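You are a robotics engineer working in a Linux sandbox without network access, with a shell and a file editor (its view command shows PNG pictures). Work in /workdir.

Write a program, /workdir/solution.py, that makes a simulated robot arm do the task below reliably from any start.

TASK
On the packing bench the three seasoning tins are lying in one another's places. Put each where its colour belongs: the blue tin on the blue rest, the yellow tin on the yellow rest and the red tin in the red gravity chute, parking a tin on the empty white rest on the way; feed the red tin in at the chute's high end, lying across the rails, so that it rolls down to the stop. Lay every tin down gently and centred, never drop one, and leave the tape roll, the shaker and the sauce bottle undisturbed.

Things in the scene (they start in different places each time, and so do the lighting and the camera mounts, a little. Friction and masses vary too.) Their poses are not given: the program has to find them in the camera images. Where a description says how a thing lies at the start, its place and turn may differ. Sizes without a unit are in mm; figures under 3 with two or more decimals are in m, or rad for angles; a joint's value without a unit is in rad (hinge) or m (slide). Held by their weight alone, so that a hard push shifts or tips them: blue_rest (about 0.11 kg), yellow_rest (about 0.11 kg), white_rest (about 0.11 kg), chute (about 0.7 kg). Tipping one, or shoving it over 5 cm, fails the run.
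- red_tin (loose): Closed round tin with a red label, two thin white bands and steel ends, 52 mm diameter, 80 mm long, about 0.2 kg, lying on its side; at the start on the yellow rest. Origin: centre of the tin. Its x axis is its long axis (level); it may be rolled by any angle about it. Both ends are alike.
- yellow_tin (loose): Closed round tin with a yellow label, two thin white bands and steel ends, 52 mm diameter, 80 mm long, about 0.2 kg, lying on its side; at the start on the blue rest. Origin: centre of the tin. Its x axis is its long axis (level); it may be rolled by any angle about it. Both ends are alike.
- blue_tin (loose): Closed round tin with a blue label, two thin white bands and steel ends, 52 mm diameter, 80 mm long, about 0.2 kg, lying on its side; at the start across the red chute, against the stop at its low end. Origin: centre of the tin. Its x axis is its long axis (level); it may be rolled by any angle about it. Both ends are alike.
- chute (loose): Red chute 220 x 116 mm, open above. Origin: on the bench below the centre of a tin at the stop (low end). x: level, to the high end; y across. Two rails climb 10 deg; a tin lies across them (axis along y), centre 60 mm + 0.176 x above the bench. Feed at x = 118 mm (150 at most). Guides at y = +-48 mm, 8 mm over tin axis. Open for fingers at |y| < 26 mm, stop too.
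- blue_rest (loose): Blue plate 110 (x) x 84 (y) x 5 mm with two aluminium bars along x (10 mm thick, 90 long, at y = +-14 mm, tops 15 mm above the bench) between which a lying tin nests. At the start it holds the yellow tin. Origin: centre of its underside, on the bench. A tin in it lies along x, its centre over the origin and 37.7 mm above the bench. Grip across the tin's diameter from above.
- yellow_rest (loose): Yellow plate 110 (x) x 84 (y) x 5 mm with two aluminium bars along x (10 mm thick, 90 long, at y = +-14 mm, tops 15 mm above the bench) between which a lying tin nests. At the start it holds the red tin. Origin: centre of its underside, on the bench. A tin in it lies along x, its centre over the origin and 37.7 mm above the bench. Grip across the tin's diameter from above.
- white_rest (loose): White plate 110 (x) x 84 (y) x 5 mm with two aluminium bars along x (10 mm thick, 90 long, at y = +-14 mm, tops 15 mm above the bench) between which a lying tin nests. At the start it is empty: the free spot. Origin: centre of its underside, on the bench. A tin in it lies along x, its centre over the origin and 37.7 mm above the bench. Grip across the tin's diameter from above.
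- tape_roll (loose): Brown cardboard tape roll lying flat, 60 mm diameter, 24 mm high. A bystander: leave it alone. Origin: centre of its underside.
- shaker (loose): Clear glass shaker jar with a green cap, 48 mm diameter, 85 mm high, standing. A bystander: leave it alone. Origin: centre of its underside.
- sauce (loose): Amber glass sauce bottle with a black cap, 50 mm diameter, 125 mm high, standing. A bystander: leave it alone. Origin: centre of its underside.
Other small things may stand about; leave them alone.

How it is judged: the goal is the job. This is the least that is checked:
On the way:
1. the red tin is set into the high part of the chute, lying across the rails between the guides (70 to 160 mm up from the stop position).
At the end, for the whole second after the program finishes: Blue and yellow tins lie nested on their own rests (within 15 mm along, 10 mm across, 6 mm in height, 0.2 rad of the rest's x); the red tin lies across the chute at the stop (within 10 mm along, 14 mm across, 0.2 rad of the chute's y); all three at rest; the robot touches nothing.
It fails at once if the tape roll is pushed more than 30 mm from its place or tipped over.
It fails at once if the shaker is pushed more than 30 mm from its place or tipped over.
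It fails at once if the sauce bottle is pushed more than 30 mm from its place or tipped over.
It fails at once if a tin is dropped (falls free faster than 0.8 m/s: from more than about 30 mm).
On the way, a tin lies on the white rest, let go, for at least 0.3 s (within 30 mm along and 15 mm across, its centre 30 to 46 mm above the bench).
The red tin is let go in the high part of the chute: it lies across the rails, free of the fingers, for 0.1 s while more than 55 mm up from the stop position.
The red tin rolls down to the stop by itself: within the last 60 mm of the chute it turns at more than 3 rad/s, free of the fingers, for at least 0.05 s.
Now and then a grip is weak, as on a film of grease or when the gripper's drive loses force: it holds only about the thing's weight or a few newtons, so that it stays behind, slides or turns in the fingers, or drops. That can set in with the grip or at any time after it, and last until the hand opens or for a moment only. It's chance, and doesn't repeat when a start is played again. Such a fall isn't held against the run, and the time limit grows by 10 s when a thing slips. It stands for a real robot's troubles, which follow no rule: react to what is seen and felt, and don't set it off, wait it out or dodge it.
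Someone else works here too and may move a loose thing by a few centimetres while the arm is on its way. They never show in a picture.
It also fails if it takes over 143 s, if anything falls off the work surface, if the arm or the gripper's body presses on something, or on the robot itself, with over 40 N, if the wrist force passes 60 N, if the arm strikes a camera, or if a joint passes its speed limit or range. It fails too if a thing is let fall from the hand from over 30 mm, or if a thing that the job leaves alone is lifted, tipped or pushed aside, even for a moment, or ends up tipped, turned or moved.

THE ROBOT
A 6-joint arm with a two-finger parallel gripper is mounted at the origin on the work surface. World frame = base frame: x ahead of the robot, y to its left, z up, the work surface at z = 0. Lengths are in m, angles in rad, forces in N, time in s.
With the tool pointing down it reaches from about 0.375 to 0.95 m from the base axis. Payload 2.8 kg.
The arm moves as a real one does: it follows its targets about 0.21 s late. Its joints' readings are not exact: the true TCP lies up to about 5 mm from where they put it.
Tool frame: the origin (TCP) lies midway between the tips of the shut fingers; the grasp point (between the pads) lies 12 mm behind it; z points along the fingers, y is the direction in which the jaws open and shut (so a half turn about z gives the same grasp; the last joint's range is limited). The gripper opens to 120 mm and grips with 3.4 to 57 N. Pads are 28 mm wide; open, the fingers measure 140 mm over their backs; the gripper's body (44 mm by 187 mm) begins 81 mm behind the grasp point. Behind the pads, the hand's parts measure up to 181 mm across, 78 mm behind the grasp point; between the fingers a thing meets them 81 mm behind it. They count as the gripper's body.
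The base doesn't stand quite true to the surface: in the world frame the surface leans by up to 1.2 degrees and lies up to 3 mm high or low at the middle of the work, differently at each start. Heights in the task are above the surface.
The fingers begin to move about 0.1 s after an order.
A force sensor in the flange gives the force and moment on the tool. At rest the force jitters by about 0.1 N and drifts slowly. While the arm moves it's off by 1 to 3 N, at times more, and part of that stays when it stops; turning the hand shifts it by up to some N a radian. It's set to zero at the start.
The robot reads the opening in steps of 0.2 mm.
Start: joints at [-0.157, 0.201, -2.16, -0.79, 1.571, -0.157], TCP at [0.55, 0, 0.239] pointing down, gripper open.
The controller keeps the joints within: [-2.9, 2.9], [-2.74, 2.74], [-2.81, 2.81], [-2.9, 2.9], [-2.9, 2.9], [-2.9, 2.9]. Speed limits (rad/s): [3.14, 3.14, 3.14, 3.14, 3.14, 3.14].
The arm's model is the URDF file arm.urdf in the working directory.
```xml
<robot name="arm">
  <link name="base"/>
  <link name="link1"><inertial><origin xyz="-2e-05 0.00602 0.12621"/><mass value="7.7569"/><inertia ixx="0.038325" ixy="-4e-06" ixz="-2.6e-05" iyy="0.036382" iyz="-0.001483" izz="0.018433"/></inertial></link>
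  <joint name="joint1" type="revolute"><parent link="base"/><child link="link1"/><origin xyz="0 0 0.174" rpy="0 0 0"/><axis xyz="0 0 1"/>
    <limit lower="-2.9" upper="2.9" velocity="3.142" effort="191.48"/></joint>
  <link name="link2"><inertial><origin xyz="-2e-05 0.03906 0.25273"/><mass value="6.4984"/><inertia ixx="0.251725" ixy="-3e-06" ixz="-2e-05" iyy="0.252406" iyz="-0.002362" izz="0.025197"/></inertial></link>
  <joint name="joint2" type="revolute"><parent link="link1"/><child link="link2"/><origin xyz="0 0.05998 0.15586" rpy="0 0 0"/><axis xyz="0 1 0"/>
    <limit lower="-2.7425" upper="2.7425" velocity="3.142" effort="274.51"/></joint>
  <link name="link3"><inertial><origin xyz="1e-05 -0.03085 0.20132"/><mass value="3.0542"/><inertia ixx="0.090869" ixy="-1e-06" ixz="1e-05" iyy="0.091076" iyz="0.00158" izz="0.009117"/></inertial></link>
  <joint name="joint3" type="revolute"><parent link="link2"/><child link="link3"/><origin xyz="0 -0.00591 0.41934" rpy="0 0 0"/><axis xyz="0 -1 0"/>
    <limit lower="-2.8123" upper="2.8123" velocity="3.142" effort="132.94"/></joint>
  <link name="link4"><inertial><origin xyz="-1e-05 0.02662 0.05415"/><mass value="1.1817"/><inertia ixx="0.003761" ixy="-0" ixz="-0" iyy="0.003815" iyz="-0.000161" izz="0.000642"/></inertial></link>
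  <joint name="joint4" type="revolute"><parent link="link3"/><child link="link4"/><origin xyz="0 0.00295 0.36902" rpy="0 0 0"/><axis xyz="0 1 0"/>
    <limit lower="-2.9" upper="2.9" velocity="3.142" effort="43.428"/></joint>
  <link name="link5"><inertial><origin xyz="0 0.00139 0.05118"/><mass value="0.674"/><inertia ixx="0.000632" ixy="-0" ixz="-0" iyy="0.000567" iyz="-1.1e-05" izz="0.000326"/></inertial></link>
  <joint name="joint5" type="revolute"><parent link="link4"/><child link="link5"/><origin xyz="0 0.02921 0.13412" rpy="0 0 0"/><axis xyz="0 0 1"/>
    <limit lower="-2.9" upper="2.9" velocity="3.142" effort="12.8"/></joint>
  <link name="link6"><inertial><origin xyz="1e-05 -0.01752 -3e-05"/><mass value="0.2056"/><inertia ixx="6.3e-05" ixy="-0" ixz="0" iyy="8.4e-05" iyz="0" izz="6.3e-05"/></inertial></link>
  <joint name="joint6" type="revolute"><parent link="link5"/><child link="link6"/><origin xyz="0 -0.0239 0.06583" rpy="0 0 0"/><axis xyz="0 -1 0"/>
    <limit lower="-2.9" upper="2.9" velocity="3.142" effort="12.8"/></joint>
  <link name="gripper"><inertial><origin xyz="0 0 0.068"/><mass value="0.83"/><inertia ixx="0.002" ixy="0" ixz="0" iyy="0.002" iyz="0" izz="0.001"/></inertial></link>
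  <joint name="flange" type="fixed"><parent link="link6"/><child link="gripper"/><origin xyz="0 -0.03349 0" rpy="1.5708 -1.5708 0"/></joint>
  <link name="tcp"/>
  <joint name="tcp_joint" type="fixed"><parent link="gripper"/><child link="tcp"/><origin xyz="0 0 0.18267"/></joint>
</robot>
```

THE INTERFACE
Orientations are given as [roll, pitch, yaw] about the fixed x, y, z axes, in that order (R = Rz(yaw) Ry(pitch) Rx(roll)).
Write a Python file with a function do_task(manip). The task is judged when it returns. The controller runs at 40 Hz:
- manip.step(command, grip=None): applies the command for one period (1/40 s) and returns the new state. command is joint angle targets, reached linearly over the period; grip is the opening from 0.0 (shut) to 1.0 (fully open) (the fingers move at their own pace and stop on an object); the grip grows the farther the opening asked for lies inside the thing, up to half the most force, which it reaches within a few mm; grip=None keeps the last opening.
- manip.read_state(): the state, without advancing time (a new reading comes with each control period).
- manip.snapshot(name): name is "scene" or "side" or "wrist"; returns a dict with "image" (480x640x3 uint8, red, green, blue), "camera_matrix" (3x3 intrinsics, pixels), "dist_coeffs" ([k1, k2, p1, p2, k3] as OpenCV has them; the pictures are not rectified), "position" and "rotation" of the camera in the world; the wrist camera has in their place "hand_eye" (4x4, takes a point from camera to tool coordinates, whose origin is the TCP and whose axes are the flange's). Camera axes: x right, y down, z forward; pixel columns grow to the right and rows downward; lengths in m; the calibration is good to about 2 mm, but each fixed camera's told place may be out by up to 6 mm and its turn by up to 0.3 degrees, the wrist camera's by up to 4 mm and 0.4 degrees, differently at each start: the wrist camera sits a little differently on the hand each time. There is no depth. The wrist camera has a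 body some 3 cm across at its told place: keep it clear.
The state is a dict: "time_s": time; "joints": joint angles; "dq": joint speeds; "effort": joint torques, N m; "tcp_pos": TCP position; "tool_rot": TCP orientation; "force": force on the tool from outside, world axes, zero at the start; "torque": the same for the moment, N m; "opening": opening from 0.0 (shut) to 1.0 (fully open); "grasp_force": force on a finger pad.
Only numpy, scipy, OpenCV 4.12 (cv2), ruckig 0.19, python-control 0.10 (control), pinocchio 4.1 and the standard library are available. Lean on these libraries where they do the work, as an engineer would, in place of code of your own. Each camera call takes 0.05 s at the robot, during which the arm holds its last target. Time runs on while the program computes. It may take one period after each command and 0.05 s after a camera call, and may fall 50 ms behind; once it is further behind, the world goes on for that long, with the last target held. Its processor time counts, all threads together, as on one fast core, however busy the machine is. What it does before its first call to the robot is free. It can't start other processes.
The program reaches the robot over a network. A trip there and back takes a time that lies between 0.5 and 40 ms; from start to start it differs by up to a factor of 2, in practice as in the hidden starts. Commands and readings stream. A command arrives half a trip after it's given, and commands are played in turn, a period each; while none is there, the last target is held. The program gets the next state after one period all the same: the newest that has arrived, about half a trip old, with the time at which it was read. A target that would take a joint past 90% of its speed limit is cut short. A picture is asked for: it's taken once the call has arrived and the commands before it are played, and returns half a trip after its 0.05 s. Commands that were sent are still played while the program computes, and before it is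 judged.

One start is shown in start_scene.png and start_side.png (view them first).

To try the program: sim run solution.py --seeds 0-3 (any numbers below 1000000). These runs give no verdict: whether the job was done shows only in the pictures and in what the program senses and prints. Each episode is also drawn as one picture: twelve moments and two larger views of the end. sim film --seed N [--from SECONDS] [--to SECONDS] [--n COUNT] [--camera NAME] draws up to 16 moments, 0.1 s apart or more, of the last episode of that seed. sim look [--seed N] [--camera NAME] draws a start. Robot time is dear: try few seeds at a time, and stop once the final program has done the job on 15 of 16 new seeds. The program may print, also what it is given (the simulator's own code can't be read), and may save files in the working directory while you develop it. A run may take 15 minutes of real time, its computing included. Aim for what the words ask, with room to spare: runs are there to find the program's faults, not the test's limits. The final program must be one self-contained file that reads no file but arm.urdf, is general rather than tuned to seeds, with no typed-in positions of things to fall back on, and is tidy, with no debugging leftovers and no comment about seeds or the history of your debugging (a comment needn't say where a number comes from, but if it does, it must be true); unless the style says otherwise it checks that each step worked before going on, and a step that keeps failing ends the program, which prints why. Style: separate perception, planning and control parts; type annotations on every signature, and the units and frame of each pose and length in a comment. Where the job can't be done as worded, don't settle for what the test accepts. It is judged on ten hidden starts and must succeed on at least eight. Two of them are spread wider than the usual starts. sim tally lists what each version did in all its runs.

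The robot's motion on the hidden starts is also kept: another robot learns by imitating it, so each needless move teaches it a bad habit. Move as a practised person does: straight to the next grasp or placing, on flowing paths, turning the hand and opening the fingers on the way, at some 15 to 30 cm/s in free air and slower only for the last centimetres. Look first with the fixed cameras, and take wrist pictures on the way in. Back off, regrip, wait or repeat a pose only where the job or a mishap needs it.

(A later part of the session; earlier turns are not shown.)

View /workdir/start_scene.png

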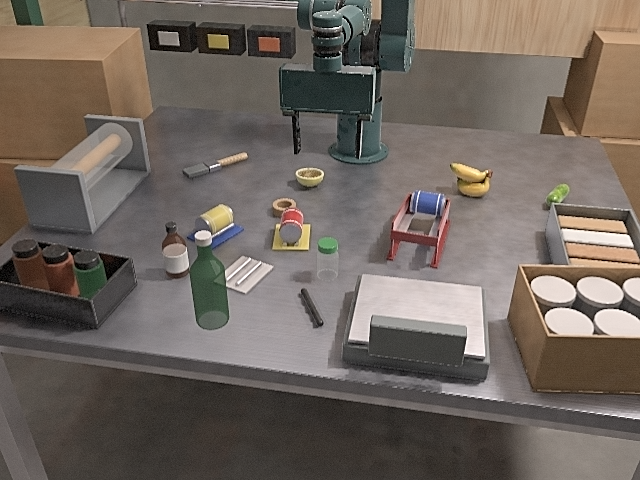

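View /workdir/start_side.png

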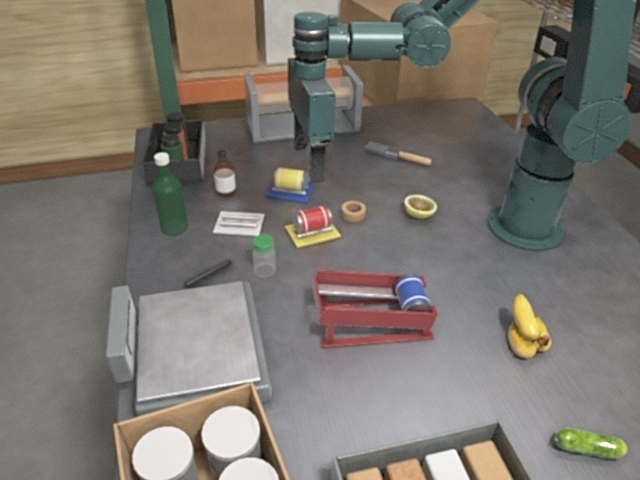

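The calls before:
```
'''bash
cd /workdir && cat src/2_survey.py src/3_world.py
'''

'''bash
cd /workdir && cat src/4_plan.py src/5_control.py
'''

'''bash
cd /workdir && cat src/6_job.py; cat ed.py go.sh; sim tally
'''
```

```text
# ======================================================================================
# Perception: finding things anywhere on the bench with the fixed cameras
# ======================================================================================

CELL = 0.004                                                   # m
CELL_X, CELL_Y = np.meshgrid(np.arange(0.26, 1.0, CELL), np.arange(-0.62, 0.62, CELL),
                             indexing="ij")                    # m, world
IN_REACH = np.abs(np.hypot(CELL_X, CELL_Y) - 0.65) < 0.32
HALF_TURN = np.arange(8) * np.pi / 8                           # rad
GOOD_SUPPORT = 0.55
Lead = tuple[Array, Array]    # where to look for a thing: a point (m, world) and yaws (rad)


def top_view(view: View, height: float) -> Array:
    """The picture's features on the bench cells at this height (m, world)."""
    pixels = view.project(np.dstack([CELL_X, CELL_Y, np.full_like(CELL_X, height)]))
    features = view.sample(pixels)
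    features[~view.contains(pixels), :2] = 0
    return features


def colour_map(views: Sequence[View], colour: int, height: float, size: float) -> Array:
    """Share of this colour at a height (m) in a square of `size` (m) around each cell."""
    shares = [colour_share(top_view(view, height), colour) for view in views]
    both = 0.3 * np.mean(shares, 0) + 0.7 * np.min(shares, 0)
    return cv2.blur(both, (round(size / CELL) | 1,) * 2)


def peaks(score: Array, count: int) -> list[tuple[int, int]]:
    """Cells of the highest separate maxima within the arm's reach."""
    score = cv2.GaussianBlur(score, (3, 3), 0) * IN_REACH
    cells = np.argwhere((score == maximum_filter(score, 15)) & (score > 0.05 * score.max()))
    return sorted(map(tuple, cells), key=lambda cell: -score[cell])[:count]


def cell_point(cell: tuple[int, int], height: float = 0.0) -> Array:
    return np.array([CELL_X[cell], CELL_Y[cell], height])


def distance_from(holders: dict[str, Array]) -> Array:
    """Level distance (m) of each cell from the middle of the nearest holder, given their poses."""
    points = [apply(pose, np.array([x, 0, 0])) for name, pose in holders.items()
              for x in ((0.0, 0.075, 0.15) if name == "chute" else (0.0,))]
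    return np.min([np.hypot(CELL_X - x, CELL_Y - y) for x, y, _ in points], 0)


def fuse(views: Sequence[View], fits: Sequence[Fit]) -> Fit:
    """One pose from the fits in several pictures, by triangulating those that agree."""
    best = max(fits, key=lambda fit: fit.support)
    matrix = np.diag([1e-6, 1e-6, 1.0])
    vector, turns, weights = matrix @ best.pose[:3, 3], [], []
    for view, fit in zip(views, fits):
        turn = wrap(heading(fit.pose) - heading(best.pose))
        apart = np.linalg.norm(fit.pose[:3, 3] - best.pose[:3, 3])
        if fit is best or (fit.support > 0.4 and abs(turn) < 0.25 and apart < 0.05):
            ray = (fit.pose[:3, 3] - view.eye) / np.linalg.norm(fit.pose[:3, 3] - view.eye)
            across = (np.eye(3) - np.outer(ray, ray)) * (fit.support + 1e-3) ** 2
            matrix, vector = matrix + across, vector + across @ view.eye
            turns.append(turn)
            weights.append(fit.support + 1e-3)
    pose = make_pose(np.linalg.solve(matrix, vector),
                     heading(best.pose) + np.average(turns, weights=weights))
    return Fit(pose, 0.5 * best.support + 0.5 * sum(weights) / len(views), best.count)


def best_of(views: Sequence[View], body: Body, leads: Iterable[Lead],
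            others: Sequence[Placed]) -> Fit:
    """The best fit from the leads, which are tried until one is convincing."""
    best = Fit(np.eye(4))
    for centre, yaws in leads:
        fit = fuse(views, [sweep(view, body, centre, yaws, others) for view in views])
        best = max(best, fit, key=lambda f: f.support)
        if best.support > 0.78:
            break
    return best


def rest_leads(views: Sequence[View], rest: str) -> list[Lead]:
    """Places where this rest's colour lies under the colour of the tin it starts with."""
    score = (colour_map(views, COLOURS[rest], 0.005, 0.11)
             * colour_map(views, COLOURS[START[rest]], 0.04, 0.05))
    return [(cell_point(cell), HALF_TURN) for cell in peaks(score, 3)]


def chute_leads(views: Sequence[View]) -> list[Lead]:
    """Places where blue lies beside much red, headed the way the red extends."""
    red = colour_map(views, RED, 0.06, 0.02)
    score = colour_map(views, BLUE, 0.06, 0.05) * cv2.blur(red, (41, 41))
    leads = []
    for cell in peaks(score, 3):
        dx, dy = CELL_X - CELL_X[cell], CELL_Y - CELL_Y[cell]
        near = red * (np.hypot(dx, dy) < 0.19)
        yaw = np.arctan2((near * dy).sum(), (near * dx).sum())
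        leads.append((cell_point(cell), yaw + span(0.39, 0.39)))
    return leads


def white_leads(views: Sequence[View], holders: dict[str, Array]) -> list[Lead]:
    """Places with a grey plate's straight edges, away from the other holders' poses."""
    yaws = np.arange(16) * np.pi / 16
    total = np.zeros((len(yaws), *CELL_X.shape), np.float32)
    for view in views:
        top = top_view(view, 0.005)
        dx, dy = (cv2.Sobel(top[..., 2], -1, *order) / 4 for order in ((0, 1), (1, 0)))
        coloured = cv2.blur(np.minimum(np.hypot(top[..., 0], top[..., 1]), 0.3), (15, 15))
        for layer, yaw in zip(total, yaws):
            along = np.abs(dx * np.float32(np.cos(yaw)) + dy * np.float32(np.sin(yaw)))
            across = np.abs(dy * np.float32(np.cos(yaw)) - dx * np.float32(np.sin(yaw)))
            sides, ends = (np.clip(d / GREY_STEP, 0, 1) for d in (across - along, along - across))
            lines = [(sides, (-0.05, y), (0.05, y)) for y in (-0.042, 0.042)]
            lines += [(ends, (x, -0.038), (x, 0.038)) for x in (-0.055, 0.055)]
            score = sum(line_mean(image, yaw, a, b) for image, a, b in lines)
            score += 2 * cv2.blur(sides - ends, (13, 13)) - 6 * coloured      # the two bars
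            layer += cv2.dilate(score, np.ones((5, 5), np.uint8)) + 0.3 * score
    score = total.max(0) * (distance_from(holders) > 0.08)
    return [(cell_point(cell), yaws[total[:, cell[0], cell[1]].argmax()][None])
            for cell in peaks(score, 6)]


def line_mean(image: Array, yaw: float, a: Sequence[float], b: Sequence[float]) -> Array:
    """Mean of a cell map along the line a-b (m, in a frame at each cell turned by `yaw`)."""
    offsets = np.rint(np.linspace(a, b, 7) @ make_pose(yaw=yaw)[:2, :2].T / CELL).astype(int) + 20
    padded, (rows, columns) = np.pad(image, 20), image.shape
    return sum(padded[i:i + rows, j:j + columns] for i, j in offsets) / len(offsets)


def survey(views: Sequence[View]) -> dict[str, Fit]:
    """The four holders, as they stand at the start."""
    found, placed = {}, []
    for name in ("chute", "yellow", "blue"):
        body = HOLDERS[name].carrying(TINS[START[name]], resting_seat(name))
        leads = chute_leads(views) if name == "chute" else rest_leads(views, name)
        found[name] = best_of(views, body, leads, placed)
        placed.append((body, found[name].pose))
    leads = white_leads(views, {name: fit.pose for name, fit in found.items()})
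    found["white"] = best_of(views, HOLDERS["white"], leads, placed)
    return found


def find_bottle(views: Sequence[View], holders: dict[str, Array]) -> Array | None:
    """Foot of the sauce bottle (m, world) if it stands near a rest, given the holders' poses.

    It shows as a pale label under amber shoulders and a dark cap.
    """
    score = np.zeros(CELL_X.shape, np.float32)
    for view in views:
        label, shoulder, cap = (cv2.blur(top_view(view, z), (3, 3)) for z in (0.03, 0.085, 0.118))
        cues = [colour_share(2 * shoulder, AMBER),
                (label[..., 2] - shoulder[..., 2]) / 0.3, (label[..., 2] - cap[..., 2]) / 0.4,
                1.5 - 6 * np.linalg.norm(label[..., :2], axis=2),
                1.5 - 6 * np.linalg.norm(cap[..., :2], axis=2)]
        agreed = np.clip(cues, 0, 1).prod(0).astype(np.float32)
        score += np.sqrt(cv2.blur(agreed, (5, 5)).clip(0))
    rests = {name: pose for name, pose in holders.items() if name != "chute"}
    score *= (distance_from(holders) > 0.085) & (distance_from(rests) < 0.25)
    return next((cell_point(cell) for cell in peaks(score, 1) if score[cell] > 0.9), None)


def stray_leads(views: Sequence[View], before: Sequence[View],
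                colour: int) -> list[Lead]:
    """Places and heights at which this colour shows, first those where it is new since `before`."""
    leads = []
    for height in (TIN_RADIUS, 0.045, 0.065, 0.085):
        score = colour_map(views, colour, height, 0.04)
        if before:
            score -= 0.85 * np.minimum(score, colour_map(before, colour, height, 0.04))
        leads += [(score[cell], cell_point(cell, height)) for cell in peaks(score, 2)]
    return [(point, HALF_TURN) for _, point in sorted(leads, key=lambda lead: -lead[0])]


# ======================================================================================
# Perception: what is where
# ======================================================================================

FAIR_SUPPORT = 0.35
TRUSTED_POINTS = 30


def trusted(fit: Fit) -> bool:
    return fit.support > GOOD_SUPPORT and fit.count >= TRUSTED_POINTS


def lies_in(tin: Array, seat: Array, margin: float = 1.0) -> bool:
    """Whether a tin's pose matches a seat's, within `margin` times a snug fit."""
    offset = relative(seat, tin)
    return bool((np.abs(offset[:3, 3]) < margin * np.array([0.008, 0.006, 0.006])).all()
                and np.hypot(offset[1, 0], offset[2, 0]) < margin * 0.12)


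def levelled(view: View, body: Body, fit: Fit, frame: Array, others: Sequence[Placed],
             freedom: Sequence[float]) -> Fit:
    """Refits a tin as level in `frame` if its slope is too slight to tell from noise."""
    pose = relative(frame, fit.pose)
    if abs(slope(pose)) > 0.08:
        return fit
    level = refine(view, body, frame @ make_pose(pose[:3, 3], heading(pose)), others,
                   np.multiply(freedom, (1, 1, 1, 0, 0, 1)), 0.002)
    return level if trusted(level) else fit


class World:
    """Latest poses of the holders and tins, kept up to date from pictures."""

    def __init__(self, views: Sequence[View]) -> None:
        self.first_views = views
        fits = survey(views)
        for name, fit in fits.items():
            if fit.support < FAIR_SUPPORT:
                raise Failure(f"the {name} holder is not to be seen")
        self.holders = {name: fit.pose for name, fit in fits.items()}
        self.tins = {tin: self.seat(holder) for holder, tin in START.items()}
        self.bottle = find_bottle(views, self.holders)    # m, world
        self.jaw_centre = 0.0    # m, tool y at which the wrist camera sees a gripped tin
        self.hold = BY_SIDES
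        self.grip = self.hold.grip(self.jaw_centre)    # pose of the held tin, tool frame

    def seat(self, holder: str) -> Array:
        """Pose of a tin at rest in this holder."""
        return self.holders[holder] @ resting_seat(holder)

    def holder_of(self, tin: str, margin: float) -> str | None:
        return next((h for h in self.holders if lies_in(self.tins[tin], self.seat(h), margin)), None)

    def around(self, body: Body) -> list[Placed]:
        """Everything known, but for this body."""
        things = [(HOLDERS[name], pose) for name, pose in self.holders.items()]
        things += [(TINS[name], pose) for name, pose in self.tins.items()]
        return [thing for thing in things if thing[0] is not body]

    def obstacles(self, tin: str) -> Array:
        """Points (m, world) on everything known but this tin."""
        points = [apply(pose, body.outline(np.array([0.0, 0.0, 1.0]))[0])
                  for body, pose in self.around(TINS[tin])]
        if self.bottle is not None:
            angle = span(np.pi, 0.3)
            points.append(self.bottle + np.c_[0.025 * np.cos(angle), 0.025 * np.sin(angle), 0 * angle + 0.08])
        return np.vstack(points)

    def see_tin(self, view: View, tin: str) -> bool:
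        """Updates a lying tin, and the holder under it, from a wrist picture."""
        body, holder = TINS[tin], self.holder_of(tin, 2.0)
        fit = track(view, body, self.tins[tin], self.around(body), TIN_FREEDOM)
        if not trusted(fit):
            return False
        fit = levelled(view, body, fit, np.eye(4), self.around(body), TIN_FREEDOM)
        self.tins[tin] = fit.pose
        if holder is not None:
            before = self.holders[holder]
            level = make_pose(fit.pose[:3, 3], heading(self.seat(holder))
                              + wrap(heading(fit.pose) - heading(self.seat(holder))))
            self.holders[holder] = level @ np.linalg.inv(resting_seat(holder))
            if not self.see_holder(view, holder):
                moved = np.linalg.norm(self.holders[holder][:3, 3] - before[:3, 3])
                if moved > 0.025:
                    self.holders[holder] = before
        return True

    def see_holder(self, view: View, holder: str) -> bool:
        """Updates a holder from a wrist picture."""
        body = HOLDERS[holder]
        fit = track(view, body, self.holders[holder], self.around(body), HOLDER_FREEDOM)
        if trusted(fit):
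            self.holders[holder] = fit.pose
        return trusted(fit)

    def see_neighbours(self, view: View, tin: str) -> None:
        """Updates the holders near a fallen tin, and their tins, as it may have struck them."""
        contents = {self.holder_of(other, 2.0): other for other in self.tins}
        for holder, pose in list(self.holders.items()):
            if np.linalg.norm((pose - self.tins[tin])[:3, 3]) < 0.25:
                if contents.get(holder, tin) == tin:
                    self.see_holder(view, holder)
                else:
                    self.see_tin(view, contents[holder])

    def see_grip(self, view: View, tin: str) -> bool:
        """Updates how the tin sits in the fingers from a wrist picture."""
        body, tool, freedom = TINS[tin], view.hand[1], HELD_FREEDOM[self.hold]
        pose, others = tool @ self.grip, self.around(body)
        fit = refine(view, body, pose, others, freedom, 0.003)
        if fit.support < 0.68:
            shifts = grid(span(0.03, 0.003), np.zeros(1), span(0.021, 0.003)) @ tool[:3, :3].T
            for pitch in span(0.9 if self.hold is BY_SIDES else 0.0, 0.3):
                guess = tool @ self.hold.grip(self.jaw_centre) @ make_pose(pitch=pitch)
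                turned = [guess @ make_pose(pitch=turn) for turn in span(0.1, 0.1)]
                found = search(view, visible_edges(view, body, guess, others), turned, shifts, 0.003)
                fit = max(fit, refine(view, body, found[1], others, freedom, 0.003),
                          key=lambda f: f.support * (f.count >= TRUSTED_POINTS))
        if trusted(fit):
            self.grip = relative(tool, levelled(view, body, fit, tool, others, freedom).pose)
            self.jaw_centre = float(np.clip(self.grip[1, 3], -0.006, 0.006))
        self.tins[tin] = tool @ self.grip
        return trusted(fit)

    def find_holders(self, views: Sequence[View]) -> None:
        """Looks with the fixed cameras for holders that have moved by more than those cameras err."""
        for name, body in HOLDERS.items():
            pose = self.holders[name]
            fit = fuse(views, [track(view, body, pose, self.around(body), ON_PLANE, 0.09, 0.6)
                               for view in views])
            if fit.support > GOOD_SUPPORT and np.linalg.norm((fit.pose - pose)[:3, 3]) > 0.02:
                self.holders[name] = fit.pose

    def seat_leads(self) -> list[Lead]:
        return [(seat[:3, 3], np.array([heading(seat)])) for seat in map(self.seat, self.holders)]

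    def spot_tin(self, view: View, tin: str) -> bool:
        """Finds a lost tin anywhere in a wrist picture."""
        body = TINS[tin]
        others, best = self.around(body), Fit(np.eye(4))
        strays = stray_leads([view], (), COLOURS[tin])
        leads = [(*lead, 0.0) for lead in self.seat_leads() + strays]
        leads += [(*lead, pitch) for pitch in (0.35, -0.35, 0.7, -0.7) for lead in strays[:4]]
        for centre, yaws, pitch in leads:
            if best.support < 0.78 and view.contains(view.project(centre)):
                rough = sweep(view, body, centre, yaws, others, pitch)
                fit = refine(view, body, rough.pose, others, TIN_FREEDOM, 0.005)
                if trusted(fit) and fit.count > 2 * TRUSTED_POINTS and fit.support > best.support:
                    best = fit
        if trusted(best):
            self.tins[tin] = levelled(view, body, best, np.eye(4), others, TIN_FREEDOM).pose
        return trusted(best)

    def guess_tin(self, views: Sequence[View], tin: str, searched: Sequence[Array]) -> Array | None:
        """Likeliest place (m, world) of a lost tin by the fixed cameras, but for those `searched`."""
        body = TINS[tin]
        leads = [lead for lead in stray_leads(views, self.first_views, COLOURS[tin]) + self.seat_leads()
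                 if all(np.linalg.norm(lead[0][:2] - place[:2]) > 0.05 for place in searched)]
        fit = best_of(views, body, leads, self.around(body))
        return fit.pose[:3, 3] if fit.support > 0.2 else None

    def is_home(self, wrist: View, fixed: Sequence[View], tin: str) -> bool:
        """Whether any of these pictures shows the tin seated in its own holder."""
        if self.see_tin(wrist, tin) and self.holder_of(tin, 1.2) == HOME[tin]:
            return True
        return any(self.is_in(view, tin, HOME[tin]) for view in fixed)

    def is_in(self, view: View, tin: str, holder: str) -> bool:
        """Whether a fixed camera shows the tin seated in the holder."""
        top, under, seat = TINS[tin], HOLDERS[holder], resting_seat(holder)
        others = [thing for thing in self.around(top) if thing[0] is not under]
        both = track(view, under.carrying(top, seat), self.holders[holder], others, ON_PLANE)
        base = refine(view, under, both.pose, [*others, (top, both.pose @ seat)], ON_PLANE)
        anchor = base.pose if base.support > GOOD_SUPPORT else both.pose
        fit = refine(view, top, anchor @ seat, [*others, (under, anchor)], ON_PLANE)
        return min(both.support, fit.support) > 0.28 and lies_in(fit.pose, anchor @ seat, 1.5)
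```

```text
# ======================================================================================
# Planning: the order of the moves and the hand's poses
# ======================================================================================

# Parking the red tin needs the fewest trips to the chute.
MOVES = (("red", "white"), ("yellow", "yellow"), ("blue", "blue"), ("red", "chute"))
FLIP = make_pose(roll=np.pi)    # from a z-up frame to the tool's, which points down
BOTTLE_CLEARANCE = 0.045        # m, level, from the hand's body to the bottle's axis
MAX_LEAN = 0.22                 # rad about a tin's axis
MAX_TILT = 0.4                  # rad along a tin; more would bring the arm's wrist too low


def choose_yaw(target: Array, current: float) -> float:
    """Of the hand's two yaws (rad) along this tin's axis, the one with less turning."""
    bearing = np.arctan2(target[1, 3], target[0, 3])
    options = [wrap(heading(target)) + turn for turn in (-np.pi, 0.0, np.pi)]
    return min((yaw for yaw in options if abs(yaw - bearing) < 2.2),
               key=lambda yaw: abs(yaw - current) + 0.4 * abs(yaw - bearing))


def finger_room(tin: Array, hold: Hold, obstacles: Array) -> float:
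    """Least level distance (m) from the open fingers to obstacle points (m, world)."""
    points = apply(np.linalg.inv(make_pose(tin[:3, 3], heading(tin) + hold.turn)), obstacles)
    x, y, _ = np.abs(points[points[:, 2] > -hold.depth - 0.003]).T
    beside = np.maximum(y - hold.open_gap / 2 - 0.010, hold.width / 2 - y)
    return float(np.hypot((x - 0.014).clip(0), beside.clip(0)).min(initial=1.0))


def choose_hold(tin: Array, obstacles: Array, failed: Hold | None) -> Hold:
    """How to take a tin that lies in no holder.

    It has rolled sideways until something stopped it, seen or not, so its ends come first.
    """
    def merit(hold: Hold) -> float:
        room = min(finger_room(tin, hold, obstacles), 0.008)
        return room + 0.001 * (hold is BY_ENDS) - 0.004 * (hold is failed)

    return BY_SIDES if abs(slope(tin)) > 0.25 else max((BY_ENDS, BY_SIDES), key=merit)


def lean_from(bottle: Array | None, frame: Array) -> float:
    """Roll (rad) about a tin's axis, `frame`'s x, that lifts the hand's body over the bottle."""
    if bottle is None:
        return 0.0
    along, across, _ = apply(np.linalg.inv(frame), bottle)
    gap = np.hypot(max(abs(along) - 0.022, 0), max(abs(across) - 0.094, 0))
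    return float(np.sign(across) * MAX_LEAN * np.clip((BOTTLE_CLEARANCE - gap) / 0.02, 0, 1))


def leftover_slope(grip: Array) -> float:
    """Slope (rad) of a tin with pose `grip` (tool frame) that tilting the hand cannot take out."""
    return max(0.0, abs(slope(grip)) - MAX_TILT)


def tool_pose(target: Array, grip: Array, yaw: float, bottle: Array | None) -> Array:
    """TCP pose, near `yaw` (rad), that brings the pose `grip` (tool frame) to `target`.

    The x axes of both lie square to the way the jaws move; either sense of them will do.
    """
    yaw += wrap(heading(target) - yaw)
    tilt = slope(target) * np.sign(np.cos(heading(target) - yaw)) + slope(grip)
    roll = lean_from(bottle, make_pose(target[:3, 3], yaw))
    hand = make_pose(target[:3, 3], yaw, np.clip(tilt, -MAX_TILT, MAX_TILT), roll) @ FLIP
    return hand @ make_pose(-grip[:3, 3])


# ======================================================================================
# Control
# ======================================================================================

PERIOD = 1 / 40          # s
LEAD = 0.09              # s by which targets run ahead, to take the tail off the arm's lag
EXPOSURE_AGE = 0.059     # s from a picture being taken to the reading that follows it
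CAMERA_HOLD = 0.075      # s for which a camera call holds up the commands
MIN_RADIUS = 0.35        # m from the base axis, where the elbow is nearly at its limit
MAX_RADIUS = 0.93        # m
SPEED = 0.28             # m/s in free air
SINK_SPEED = 0.18        # m/s down towards a tin or a seat
LEVEL_ACCELERATION = (1.0, 1.0, 5.0, 2.5, 2.5)    # m/s^2 for x, y; rad/s^2 for yaw, pitch, roll
LIFT_ACCELERATION = 1.6  # m/s^2
TOUCH_SPEED = 0.018      # m/s while feeling for a seat
SQUEEZE = 0.010          # m by which the fingers are ordered into a tin


class Glide:
    """Jerk-limited motion of some coordinates towards a goal that may change on the way."""

    def __init__(self, position: Sequence[float], acceleration: Sequence[float]) -> None:
        count = len(position)
        self.position = np.array(position, float)
        self.velocity, self.acceleration = np.zeros(count), np.zeros(count)
        self._solver, self._path = ruckig.Ruckig(count), ruckig.Trajectory(count)
        self._request = ruckig.InputParameter(count)
        self._request.max_acceleration = list(acceleration)
        self._request.max_jerk = [8.0 * a for a in acceleration]
        self._request.synchronization = ruckig.Synchronization.Phase
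        self.aim(position, np.ones(count))

    def aim(self, goal: Sequence[float], speed: Sequence[float], end_velocity: float = 0.0) -> None:
        """Heads for `goal`; with an end velocity the motion carries on through it."""
        request = self._request
        request.current_position = list(self.position)
        request.current_velocity = list(self.velocity)
        request.current_acceleration = list(self.acceleration)
        request.target_position = list(goal)
        request.target_velocity = [end_velocity] * len(goal)
        request.max_velocity = list(speed)
        self._solver.calculate(request, self._path)
        self.goal, self._clock = np.array(goal, float), 0.0

    def advance(self, dt: float) -> None:
        self._clock += dt
        self.position, self.velocity, self.acceleration = map(np.array, self._path.at_time(self._clock))

    @property
    def time_left(self) -> float:
        return self._path.duration - self._clock


class Arm:
    """Streams joint targets for a level motion and a vertical one that overlap freely."""

    def __init__(self, manip: Any, model: pin.Model) -> None:
        self._manip, self._model, self._data = manip, model, model.createData()
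        self._tcp = model.getFrameId("tcp")
        self.state = manip.read_state()
        self._history = deque([self.state], maxlen=12)
        self._joints = np.array(self.state["joints"], float)        # last target, rad
        start = self._forward(self._joints)
        self.level = Glide(self._level_of(start, 0.0), LEVEL_ACCELERATION)
        self.height = Glide([start[2, 3]], [LIFT_ACCELERATION])     # TCP z, m, world
        self._level_speed = np.array([SPEED, SPEED, 1.5, 0.8, 0.8])
        self._gap = self._gap_goal = self.gap                       # m, as ordered
        self._gap_speed = 0.0                                       # m/s
        self._owed = 0.0                                            # s lost to a picture
        self.held_width: float | None = None                        # m, of what is carried

    @property
    def gap(self) -> float:
        """Measured opening (m)."""
        return self.state["opening"] * MAX_GAP

    @property
    def z(self) -> float:
        """Ordered height of the TCP (m, world)."""
        return float(self.height.position[0])

    @property
    def yaw(self) -> float:
        """Ordered yaw of the hand (rad, world)."""
        return float(self.level.position[2])

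    def lift_force(self, count: int) -> float:
        """Upward force on the tool (N), as the median of the last readings."""
        return float(np.median([state["force"][2] for state in list(self._history)[-count:]]))

    @staticmethod
    def _level_of(tool: Array, near_yaw: float) -> Array:
        """x, y (m), yaw, pitch and roll (rad) of a TCP pose, as the level motion counts them."""
        roll, pitch, yaw = pin.rpy.matrixToRpy((tool @ FLIP)[:3, :3])
        return np.array([*tool[:2, 3], near_yaw + wrap(yaw - near_yaw, 2 * np.pi), pitch, roll])

    def _forward(self, joints: Array) -> Array:
        """TCP pose at these joint angles (rad)."""
        pin.framesForwardKinematics(self._model, self._data, joints)
        return self._data.oMf[self._tcp].homogeneous.copy()

    def _inverse(self, tool: Array) -> Array:
        """Joint angles (rad) next to the last target for a TCP pose."""
        joints = self._joints.copy()
        for _ in range(3):
            now = self._forward(joints)
            error = np.r_[tool[:3, 3] - now[:3, 3], pin.log3(tool[:3, :3] @ now[:3, :3].T)]
            jacobian = pin.computeFrameJacobian(self._model, self._data, joints, self._tcp,
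                                                pin.LOCAL_WORLD_ALIGNED)
            joints += np.linalg.solve(jacobian, error)
        low, high = self._model.lowerPositionLimit, self._model.upperPositionLimit
        if (joints < low + 0.02).any() or (joints > high - 0.02).any():
            raise Failure("the next pose lies outside the joints' range")
        return joints

    def steer(self, tool: Array, yaw: float) -> None:
        """Heads for the point above this TCP pose, turning to its angles near `yaw` (rad)."""
        goal = self._level_of(tool, yaw)
        way = np.abs(goal[:2] - self.level.position[:2]) + 1e-9
        if np.linalg.norm(self.level.velocity[:2]) < 0.02:
            self._level_speed[:2] = SPEED * way.max() / np.linalg.norm(way)
        self.level.aim(goal, self._level_speed)

    def halt(self) -> None:
        """Brings the level motion to a stop."""
        self.level.aim(self.level.position + 0.2 * self.level.velocity, self._level_speed)

    def go_to_height(self, z: float, speed: float = SPEED, end_velocity: float = 0.0) -> None:
        """Heads for a TCP height (m, world); speeds in m/s."""
        self.height.aim([z], [speed], end_velocity)

    def stay_at_height(self, z: float) -> None:
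        """Holds a TCP height (m, world) from now on, without a run-out."""
        self.height = Glide([z], [LIFT_ACCELERATION])

    def set_gap(self, gap: float, speed: float = 1.0) -> None:
        """Moves the fingers to an opening (m) at a speed (m/s) while the arm goes on."""
        self._gap_goal, self._gap_speed = gap, speed

    def tick(self, ahead: float = 0.0) -> None:
        """Plays one period, skipping `ahead` (s) further along the path."""
        dt, self._owed = PERIOD + ahead + self._owed, 0.0
        for glide in (self.level, self.height):
            glide.advance(dt)
        x, y, yaw, pitch, roll = self.level.position + LEAD * self.level.velocity
        z = self.z + LEAD * self.height.velocity[0]
        outward = max(1.0, MIN_RADIUS / np.hypot(x, y))
        self._joints = self._inverse(make_pose((x * outward, y * outward, z), yaw, pitch, roll) @ FLIP)
        self._gap += np.clip(self._gap_goal - self._gap, -self._gap_speed * dt, self._gap_speed * dt)
        self._record(self._manip.step(self._joints, float(np.clip(self._gap / MAX_GAP, 0, 1))))
        if self.held_width and self.gap < self.held_width - SQUEEZE / 2:
            self.held_width = None
            raise Slip("the tin slipped out of the fingers")

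    def run_until(self, done: Callable[[], bool], timeout: float = 8.0) -> bool:
        """Plays periods until `done` holds; false if `timeout` (s) passes first."""
        for _ in range(round(timeout / PERIOD)):
            if done():
                return True
            self.tick()
        return done()

    def wait(self, duration: float) -> None:
        self.run_until(lambda: False, duration)

    def _record(self, state: dict[str, Any]) -> None:
        self.state = state
        if state["time_s"] > self._history[-1]["time_s"]:
            self._history.append(state)

    def look(self, camera: str) -> View:
        """Takes a picture; the path is led and caught up around it so that the arm flows on."""
        self.tick(CAMERA_HOLD / 2)
        shot = self._manip.snapshot(camera)
        self._owed = CAMERA_HOLD / 2
        self._record(self._manip.read_state())
        times, joints, speeds = (np.array([state[key] for state in self._history])
                                 for key in ("time_s", "joints", "dq"))
        tool = self._forward(CubicHermiteSpline(times, joints, speeds)(times[-1] - EXPOSURE_AGE))
        pose = (tool @ shot["hand_eye"] if camera == "wrist"
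                else make_pose(shot["position"], *shot["rotation"][::-1]))
        return View(shot, pose, (hand_body(round(self.gap * 1000)), tool))

    def fixed_views(self) -> list[View]:
        return [self.look("side"), self.look("scene")]
```

```text
# ======================================================================================
# The job: perception, planning and control put together
# ======================================================================================

CRUISE = 0.160           # m, TCP above the bench: a carried tin clears the sauce bottle
CLEAR = 0.046            # m above a grasp or a seat from which the hand may move sideways
LAST_LOOK = 0.092        # m above a grasp or a seat at which the last picture is taken
FEEL_FROM, FEEL_TO = 0.006, -0.014    # m above a seat between which it is felt for
ENTRY_SPEED, WARY_SPEED = 0.14, 0.05  # m/s down to a holder, and down to a stray tin
TOUCH_FORCE, BUMP_FORCE = 3.0, 9.0    # N
FIRM_GRIP = 8.0          # N on a pad
FEED_GAP = 0.086         # m, leaves the tin room to start rolling in the chute
SETTLE_TIME = 0.5        # s for a tin to stop moving
TIME_LIMIT = 135.0       # s
ATTEMPTS = 5


class Job:
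    """Moves the tins one by one, checking each step and mending what goes wrong."""

    def __init__(self, arm: Arm) -> None:
        self.arm = arm
        self.world = World(arm.fixed_views())
        self.clear_z = -np.inf    # m, world: TCP height at which the hand is free of its last place

    def run(self) -> None:
        for tin, holder in MOVES:
            self.transfer(tin, holder)
        for tin in self.astray(list(HOME)):
            print(f"the {tin} tin is not seen in its place")
            self.relocate(tin)
            if self.world.holder_of(tin, 1.2) != HOME[tin]:
                self.transfer(tin, HOME[tin])
                if self.astray([tin]):
                    raise Failure(f"the {tin} tin does not stay in its place")

    def transfer(self, tin: str, holder: str) -> None:
        """Brings a tin to a holder, from wherever it is."""
        arm, world = self.arm, self.world
        failed = None
        for _ in range(ATTEMPTS):
            try:
                if not arm.held_width:
                    self.pick(tin, failed)
                if holder == "chute" and world.hold is BY_ENDS:    # no room between the guides
                    self.place(tin, "white")
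                    continue
                self.place(tin, holder)
                return
            except Mishap as mishap:
                print(f"{tin} tin to {holder}: {mishap}")
                failed = None if isinstance(mishap, Slip) else world.hold
                self.recover(tin)
                if holder != "chute" and not arm.held_width and world.holder_of(tin, 1.0) == holder:
                    return
        raise Failure(f"the {tin} tin could not be put on the {holder} holder")

    def astray(self, tins: list[str]) -> list[str]:
        """Lifts the hand clear and returns those of the tins that no camera shows at home."""
        arm = self.arm
        self.rise(self.clear_z + 0.06)
        for _ in range(2):
            arm.wait(SETTLE_TIME)
            wrist, fixed = arm.look("wrist"), arm.fixed_views()
            tins = [tin for tin in tins if not self.world.is_home(wrist, fixed, tin)]
            if not tins:
                break
        return tins

    def cruise_z(self) -> float:
        """TCP height for level moves (m, world)."""
        return CRUISE + float(np.mean([pose[2, 3] for pose in self.world.holders.values()]))

    def take_off(self) -> None:
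        """Starts up to the cruising height and returns once the hand may move sideways."""
        arm, cruise = self.arm, self.cruise_z()
        arm.go_to_height(cruise, SPEED if arm.z < cruise else SINK_SPEED / 2)
        arm.run_until(lambda: arm.z > min(self.clear_z, cruise - 0.01))

    def approach(self, target: Callable[[], Array], see: Callable[[View], bool],
                 crowded: bool = False) -> Array:
        """Arcs over to just above a tin or a seat, correcting from wrist pictures on the way.

        `target` gives the pose of the tin or seat, which `see` updates.  In a `crowded` place
        the hand comes and goes straight down and up.  Returns the TCP pose to end at; the hand
        is still on its way down.
        """
        arm, world = self.arm, self.world
        if arm.state["time_s"] > TIME_LIMIT:
            raise Failure("time has run out")
        square = make_pose(yaw=-world.hold.turn)
        yaw = choose_yaw(target() @ square, arm.yaw)

        def aim() -> Array:
            bottle = world.bottle if world.hold is BY_SIDES else None
            goal = tool_pose(target() @ square, world.grip @ square, yaw, bottle)
            if not MIN_RADIUS < np.hypot(*goal[:2, 3]) < MAX_RADIUS:
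                raise Failure("the next place is out of the arm's reach")
            arm.steer(goal, yaw)
            if not arm.held_width:    # by now the fingers are clear of the last tin
                arm.set_gap(world.hold.open_gap)
            return goal

        far = np.linalg.norm(target()[:2, 3] - arm.level.position[:2]) > 0.04
        if far or abs(yaw - arm.yaw) > 0.4:
            self.take_off()
            aim()
            arm.run_until(lambda: arm.level.time_left < 0.55)
            see(arm.look("wrist"))
        goal = aim()
        overlap = 0.2 + max(0.0, arm.z - goal[2, 3] - LAST_LOOK) / SINK_SPEED    # s
        arm.run_until(lambda: arm.level.time_left < (0.05 if crowded else overlap))
        arm.go_to_height(goal[2, 3] + CLEAR, SINK_SPEED)
        for _ in range(3):
            arm.run_until(lambda: arm.z < goal[2, 3] + LAST_LOOK and arm.level.time_left < 0.12)
            self.clear_z = self.cruise_z() if crowded else goal[2, 3] + CLEAR
            if not see(arm.look("wrist")):
                raise Mishap("the wrist camera does not find it where it was")
            before, goal = goal, aim()
            shift = np.linalg.norm(goal[:2, 3] - before[:2, 3])
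            if shift > 0.006 or arm.level.time_left > 0.35:
                arm.go_to_height(goal[2, 3] + CLEAR, SINK_SPEED)
                arm.run_until(lambda: arm.level.time_left < 0.2)
            if shift < 0.015:
                return goal
        raise Mishap("it keeps moving")

    def descend(self, z: float, speed: float, end_velocity: float = 0.0) -> None:
        """Goes down to a TCP height (m, world), giving way if the hand meets something."""
        arm = self.arm
        free = arm.lift_force(10)
        arm.go_to_height(z, speed, end_velocity)
        arm.run_until(lambda: arm.height.time_left <= 0 or arm.lift_force(1) > free + BUMP_FORCE)
        if arm.height.time_left > 0:
            arm.stay_at_height(arm.state["tcp_pos"][2] + 0.008)
            raise Mishap("the hand met something on the way down")

    def pick(self, tin: str, failed: Hold | None) -> None:
        """Goes to a tin and grips it; `failed` is a hold that has just not worked."""
        arm, world = self.arm, self.world
        stray = world.holder_of(tin, 2.0) is None
        world.hold = choose_hold(world.tins[tin], world.obstacles(tin), failed) if stray else BY_SIDES
        world.grip, width = world.hold.grip(world.jaw_centre), world.hold.width
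        grasp = self.approach(lambda: world.tins[tin], lambda view: world.see_tin(view, tin), stray)
        self.descend(grasp[2, 3], WARY_SPEED if stray else ENTRY_SPEED)
        arm.set_gap(width - SQUEEZE, 0.14)
        arm.run_until(lambda: arm.state["grasp_force"] > 2 * FIRM_GRIP, 0.8)
        arm.run_until(lambda: abs(arm.gap - width) < 0.002, 0.3)
        if arm.state["grasp_force"] < FIRM_GRIP or abs(arm.gap - width) > SQUEEZE / 2:
            raise Mishap("the fingers got no firm hold")
        arm.held_width = width

    def place(self, tin: str, holder: str) -> None:
        """Carries the held tin to a holder, feels for the seat, checks it and lets go."""
        arm, world = self.arm, self.world

        def seat() -> Array:
            low_end = make_pose((0, 0, TIN_HALF_LENGTH * np.sin(leftover_slope(world.grip))))
            return world.holders[holder] @ (FEED_SEAT if holder == "chute" else REST_SEAT) @ low_end

        def see(view: View) -> bool:
            held = world.see_grip(view, tin)
            return world.see_holder(view, holder) and held

        seat_z = self.approach(seat, see)[2, 3]
        self.descend(seat_z + FEEL_FROM, ENTRY_SPEED, -TOUCH_SPEED)
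        free = arm.lift_force(10)
        arm.run_until(lambda: arm.lift_force(2) > free + TOUCH_FORCE or arm.z < seat_z + FEEL_TO)
        arm.stay_at_height(arm.state["tcp_pos"][2] + 0.0006)
        seen, askew = see(arm.look("wrist")), leftover_slope(world.grip) > 0.06
        if seen and not askew and not lies_in(world.tins[tin], seat()):
            raise Mishap("the tin does not sit in its seat")
        arm.held_width = None
        arm.set_gap(FEED_GAP if holder == "chute" else world.hold.open_gap)
        if not arm.run_until(lambda: arm.gap > world.hold.width, 1.0):
            raise Failure("the fingers do not open")
        world.tins[tin] = world.seat(holder)
        if askew:
            raise Mishap("the tin had turned in the fingers and went down on one end")

    def rise(self, z: float) -> None:
        """Stops the level motion and comes up to at least this TCP height (m, world)."""
        arm = self.arm
        arm.halt()
        arm.go_to_height(max(min(z, self.cruise_z() + 0.02), arm.z + 0.15 * arm.height.velocity[0]))
        arm.run_until(lambda: max(arm.height.time_left, arm.level.time_left) <= 0)

    def recover(self, tin: str) -> None:
        """After a mishap, gets clear and finds out anew where things are."""
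        arm, world = self.arm, self.world
        try:
            if arm.held_width:
                self.rise(self.clear_z + 0.07)
                world.see_grip(arm.look("wrist"), tin)
                world.find_holders(arm.fixed_views())
                return
        except Mishap as mishap:
            print(f"{tin} tin: {mishap}")
        gripping = arm.state["grasp_force"] > 1.0
        arm.set_gap(world.hold.open_gap)
        if gripping:
            arm.halt()
            arm.run_until(lambda: arm.state["grasp_force"] < 0.5, 0.4)
        self.rise(self.clear_z + 0.04)
        self.relocate(tin)

    def relocate(self, tin: str) -> None:
        """Finds a tin that is out of the hand, once it has stopped rolling."""
        arm, world = self.arm, self.world
        searched, last = [], None    # m, world
        while len(searched) < ATTEMPTS and arm.state["time_s"] < TIME_LIMIT:
            view = arm.look("wrist")
            if world.spot_tin(view, tin):
                here = world.tins[tin][:3, 3]
                still = last is not None and np.linalg.norm(here - last) < 0.003
                if still or world.holder_of(tin, 1.0):
                    world.see_neighbours(view, tin)
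                    return
                last = here
                arm.wait(0.2)
                continue
            world.tins.pop(tin, None)
            guess = world.guess_tin(arm.fixed_views(), tin, searched[:-1])
            if guess is None:
                break
            searched.append(guess)
            self.hover_over(guess)
        raise Failure(f"the {tin} tin is not to be found lying still within reach")

    def hover_over(self, point: Array) -> None:
        """Brings the wrist camera to where it sees this point (m, world) and its surroundings."""
        arm = self.arm
        radius = np.hypot(*point[:2])
        above = make_pose(point * np.clip(radius, MIN_RADIUS, MAX_RADIUS) / radius)
        yaw = choose_yaw(above @ make_pose(yaw=arm.yaw), arm.yaw)
        self.take_off()
        arm.steer(above @ make_pose(yaw=yaw) @ FLIP, yaw)
        arm.run_until(lambda: arm.level.time_left <= 0)


def do_task(manip: Any) -> None:
    """Sorts the tins, or stops and prints why it cannot."""
    model = pin.buildModelFromUrdf("arm.urdf")
    try:
        Job(Arm(manip, model)).run()
    except Failure as failure:
        print(f"stopped: {failure}")
    else:
        print("all three tins are in their places")
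def edit(p,*pairs):
    s=open('/workdir/src/'+p).read()
    for a,b in zip(pairs[::2],pairs[1::2]):
        assert s.count(a)==1,(p,s.count(a),a)
        s=s.replace(a,b)
    open('/workdir/src/'+p,'w').write(s)
#!/bin/bash
# usage: go.sh SEEDS
cd /workdir; python3 -c "import dev" && cat solution.py harness.txt $2 > logged.py && sim run logged.py --seeds $1 > out.txt; cat out.txt
python3 - <<'P'
import re,os
s=None
for l in open('out.txt'):
    m=re.match(r'seed (\d+):',l)
    if m: s=m[1]
    m=re.search(r'TAG (\d+)',l)
    if m: os.replace(f'data/run_{m[1]}.pkl',f'data/r{s}.pkl')
P
versions 1-1: 10 runs
version 2, explore.py: 1 runs, on seeds 0; peak wrist force 2 N, highest fall 0 mm, largest shift of a thing to be left alone 0 mm
version 3, logged.py: 1 runs, on seeds 0; peak wrist force 12 N, highest fall 0 mm, largest shift of a thing to be left alone 2 mm
version 4, logged.py: 4 runs, on seeds 1-4; peak wrist force 12 N, highest fall 0 mm, largest shift of a thing to be left alone 2 mm
version 5, logged.py: 6 runs, on seeds 5-10; peak wrist force 16 N, highest fall 0 mm, largest shift of a thing to be left alone 4 mm
version 6, logged.py: 2 runs, on seeds 1-2; peak wrist force 46 N, highest fall 99 mm, largest shift of a thing to be left alone 36 mm
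version 7, logged.py: 3 runs, on seeds 2-4; peak wrist force 51 N, highest fall 124 mm, largest shift of a thing to be left alone 24 mm
version 8, logged.py: 4 runs, on seeds 2-5; peak wrist force 13 N, highest fall 99 mm, largest shift of a thing to be left alone 5 mm
version 9, logged.py: 2 runs, on seeds 6,8; peak wrist force 11 N, highest fall 0 mm, largest shift of a thing to be left alone 2 mm
version 10, cap.py: 40 runs, on seeds 200-239; peak wrist force 1 N, highest fall 0 mm, largest shift of a thing to be left alone 0 mm
version 11, logged.py: 1 runs, on seeds 9; peak wrist force 15 N, highest fall 0 mm, largest shift of a thing to be left alone 2 mm
version 12, logged.py: 1 runs, on seeds 10; peak wrist force 10 N, highest fall 0 mm, largest shift of a thing to be left alone 0 mm
version 13, logged.py: 1 runs, on seeds 7; peak wrist force 9 N, highest fall 1 mm, largest shift of a thing to be left alone 1 mm
The program as it stands hasn't run.
```

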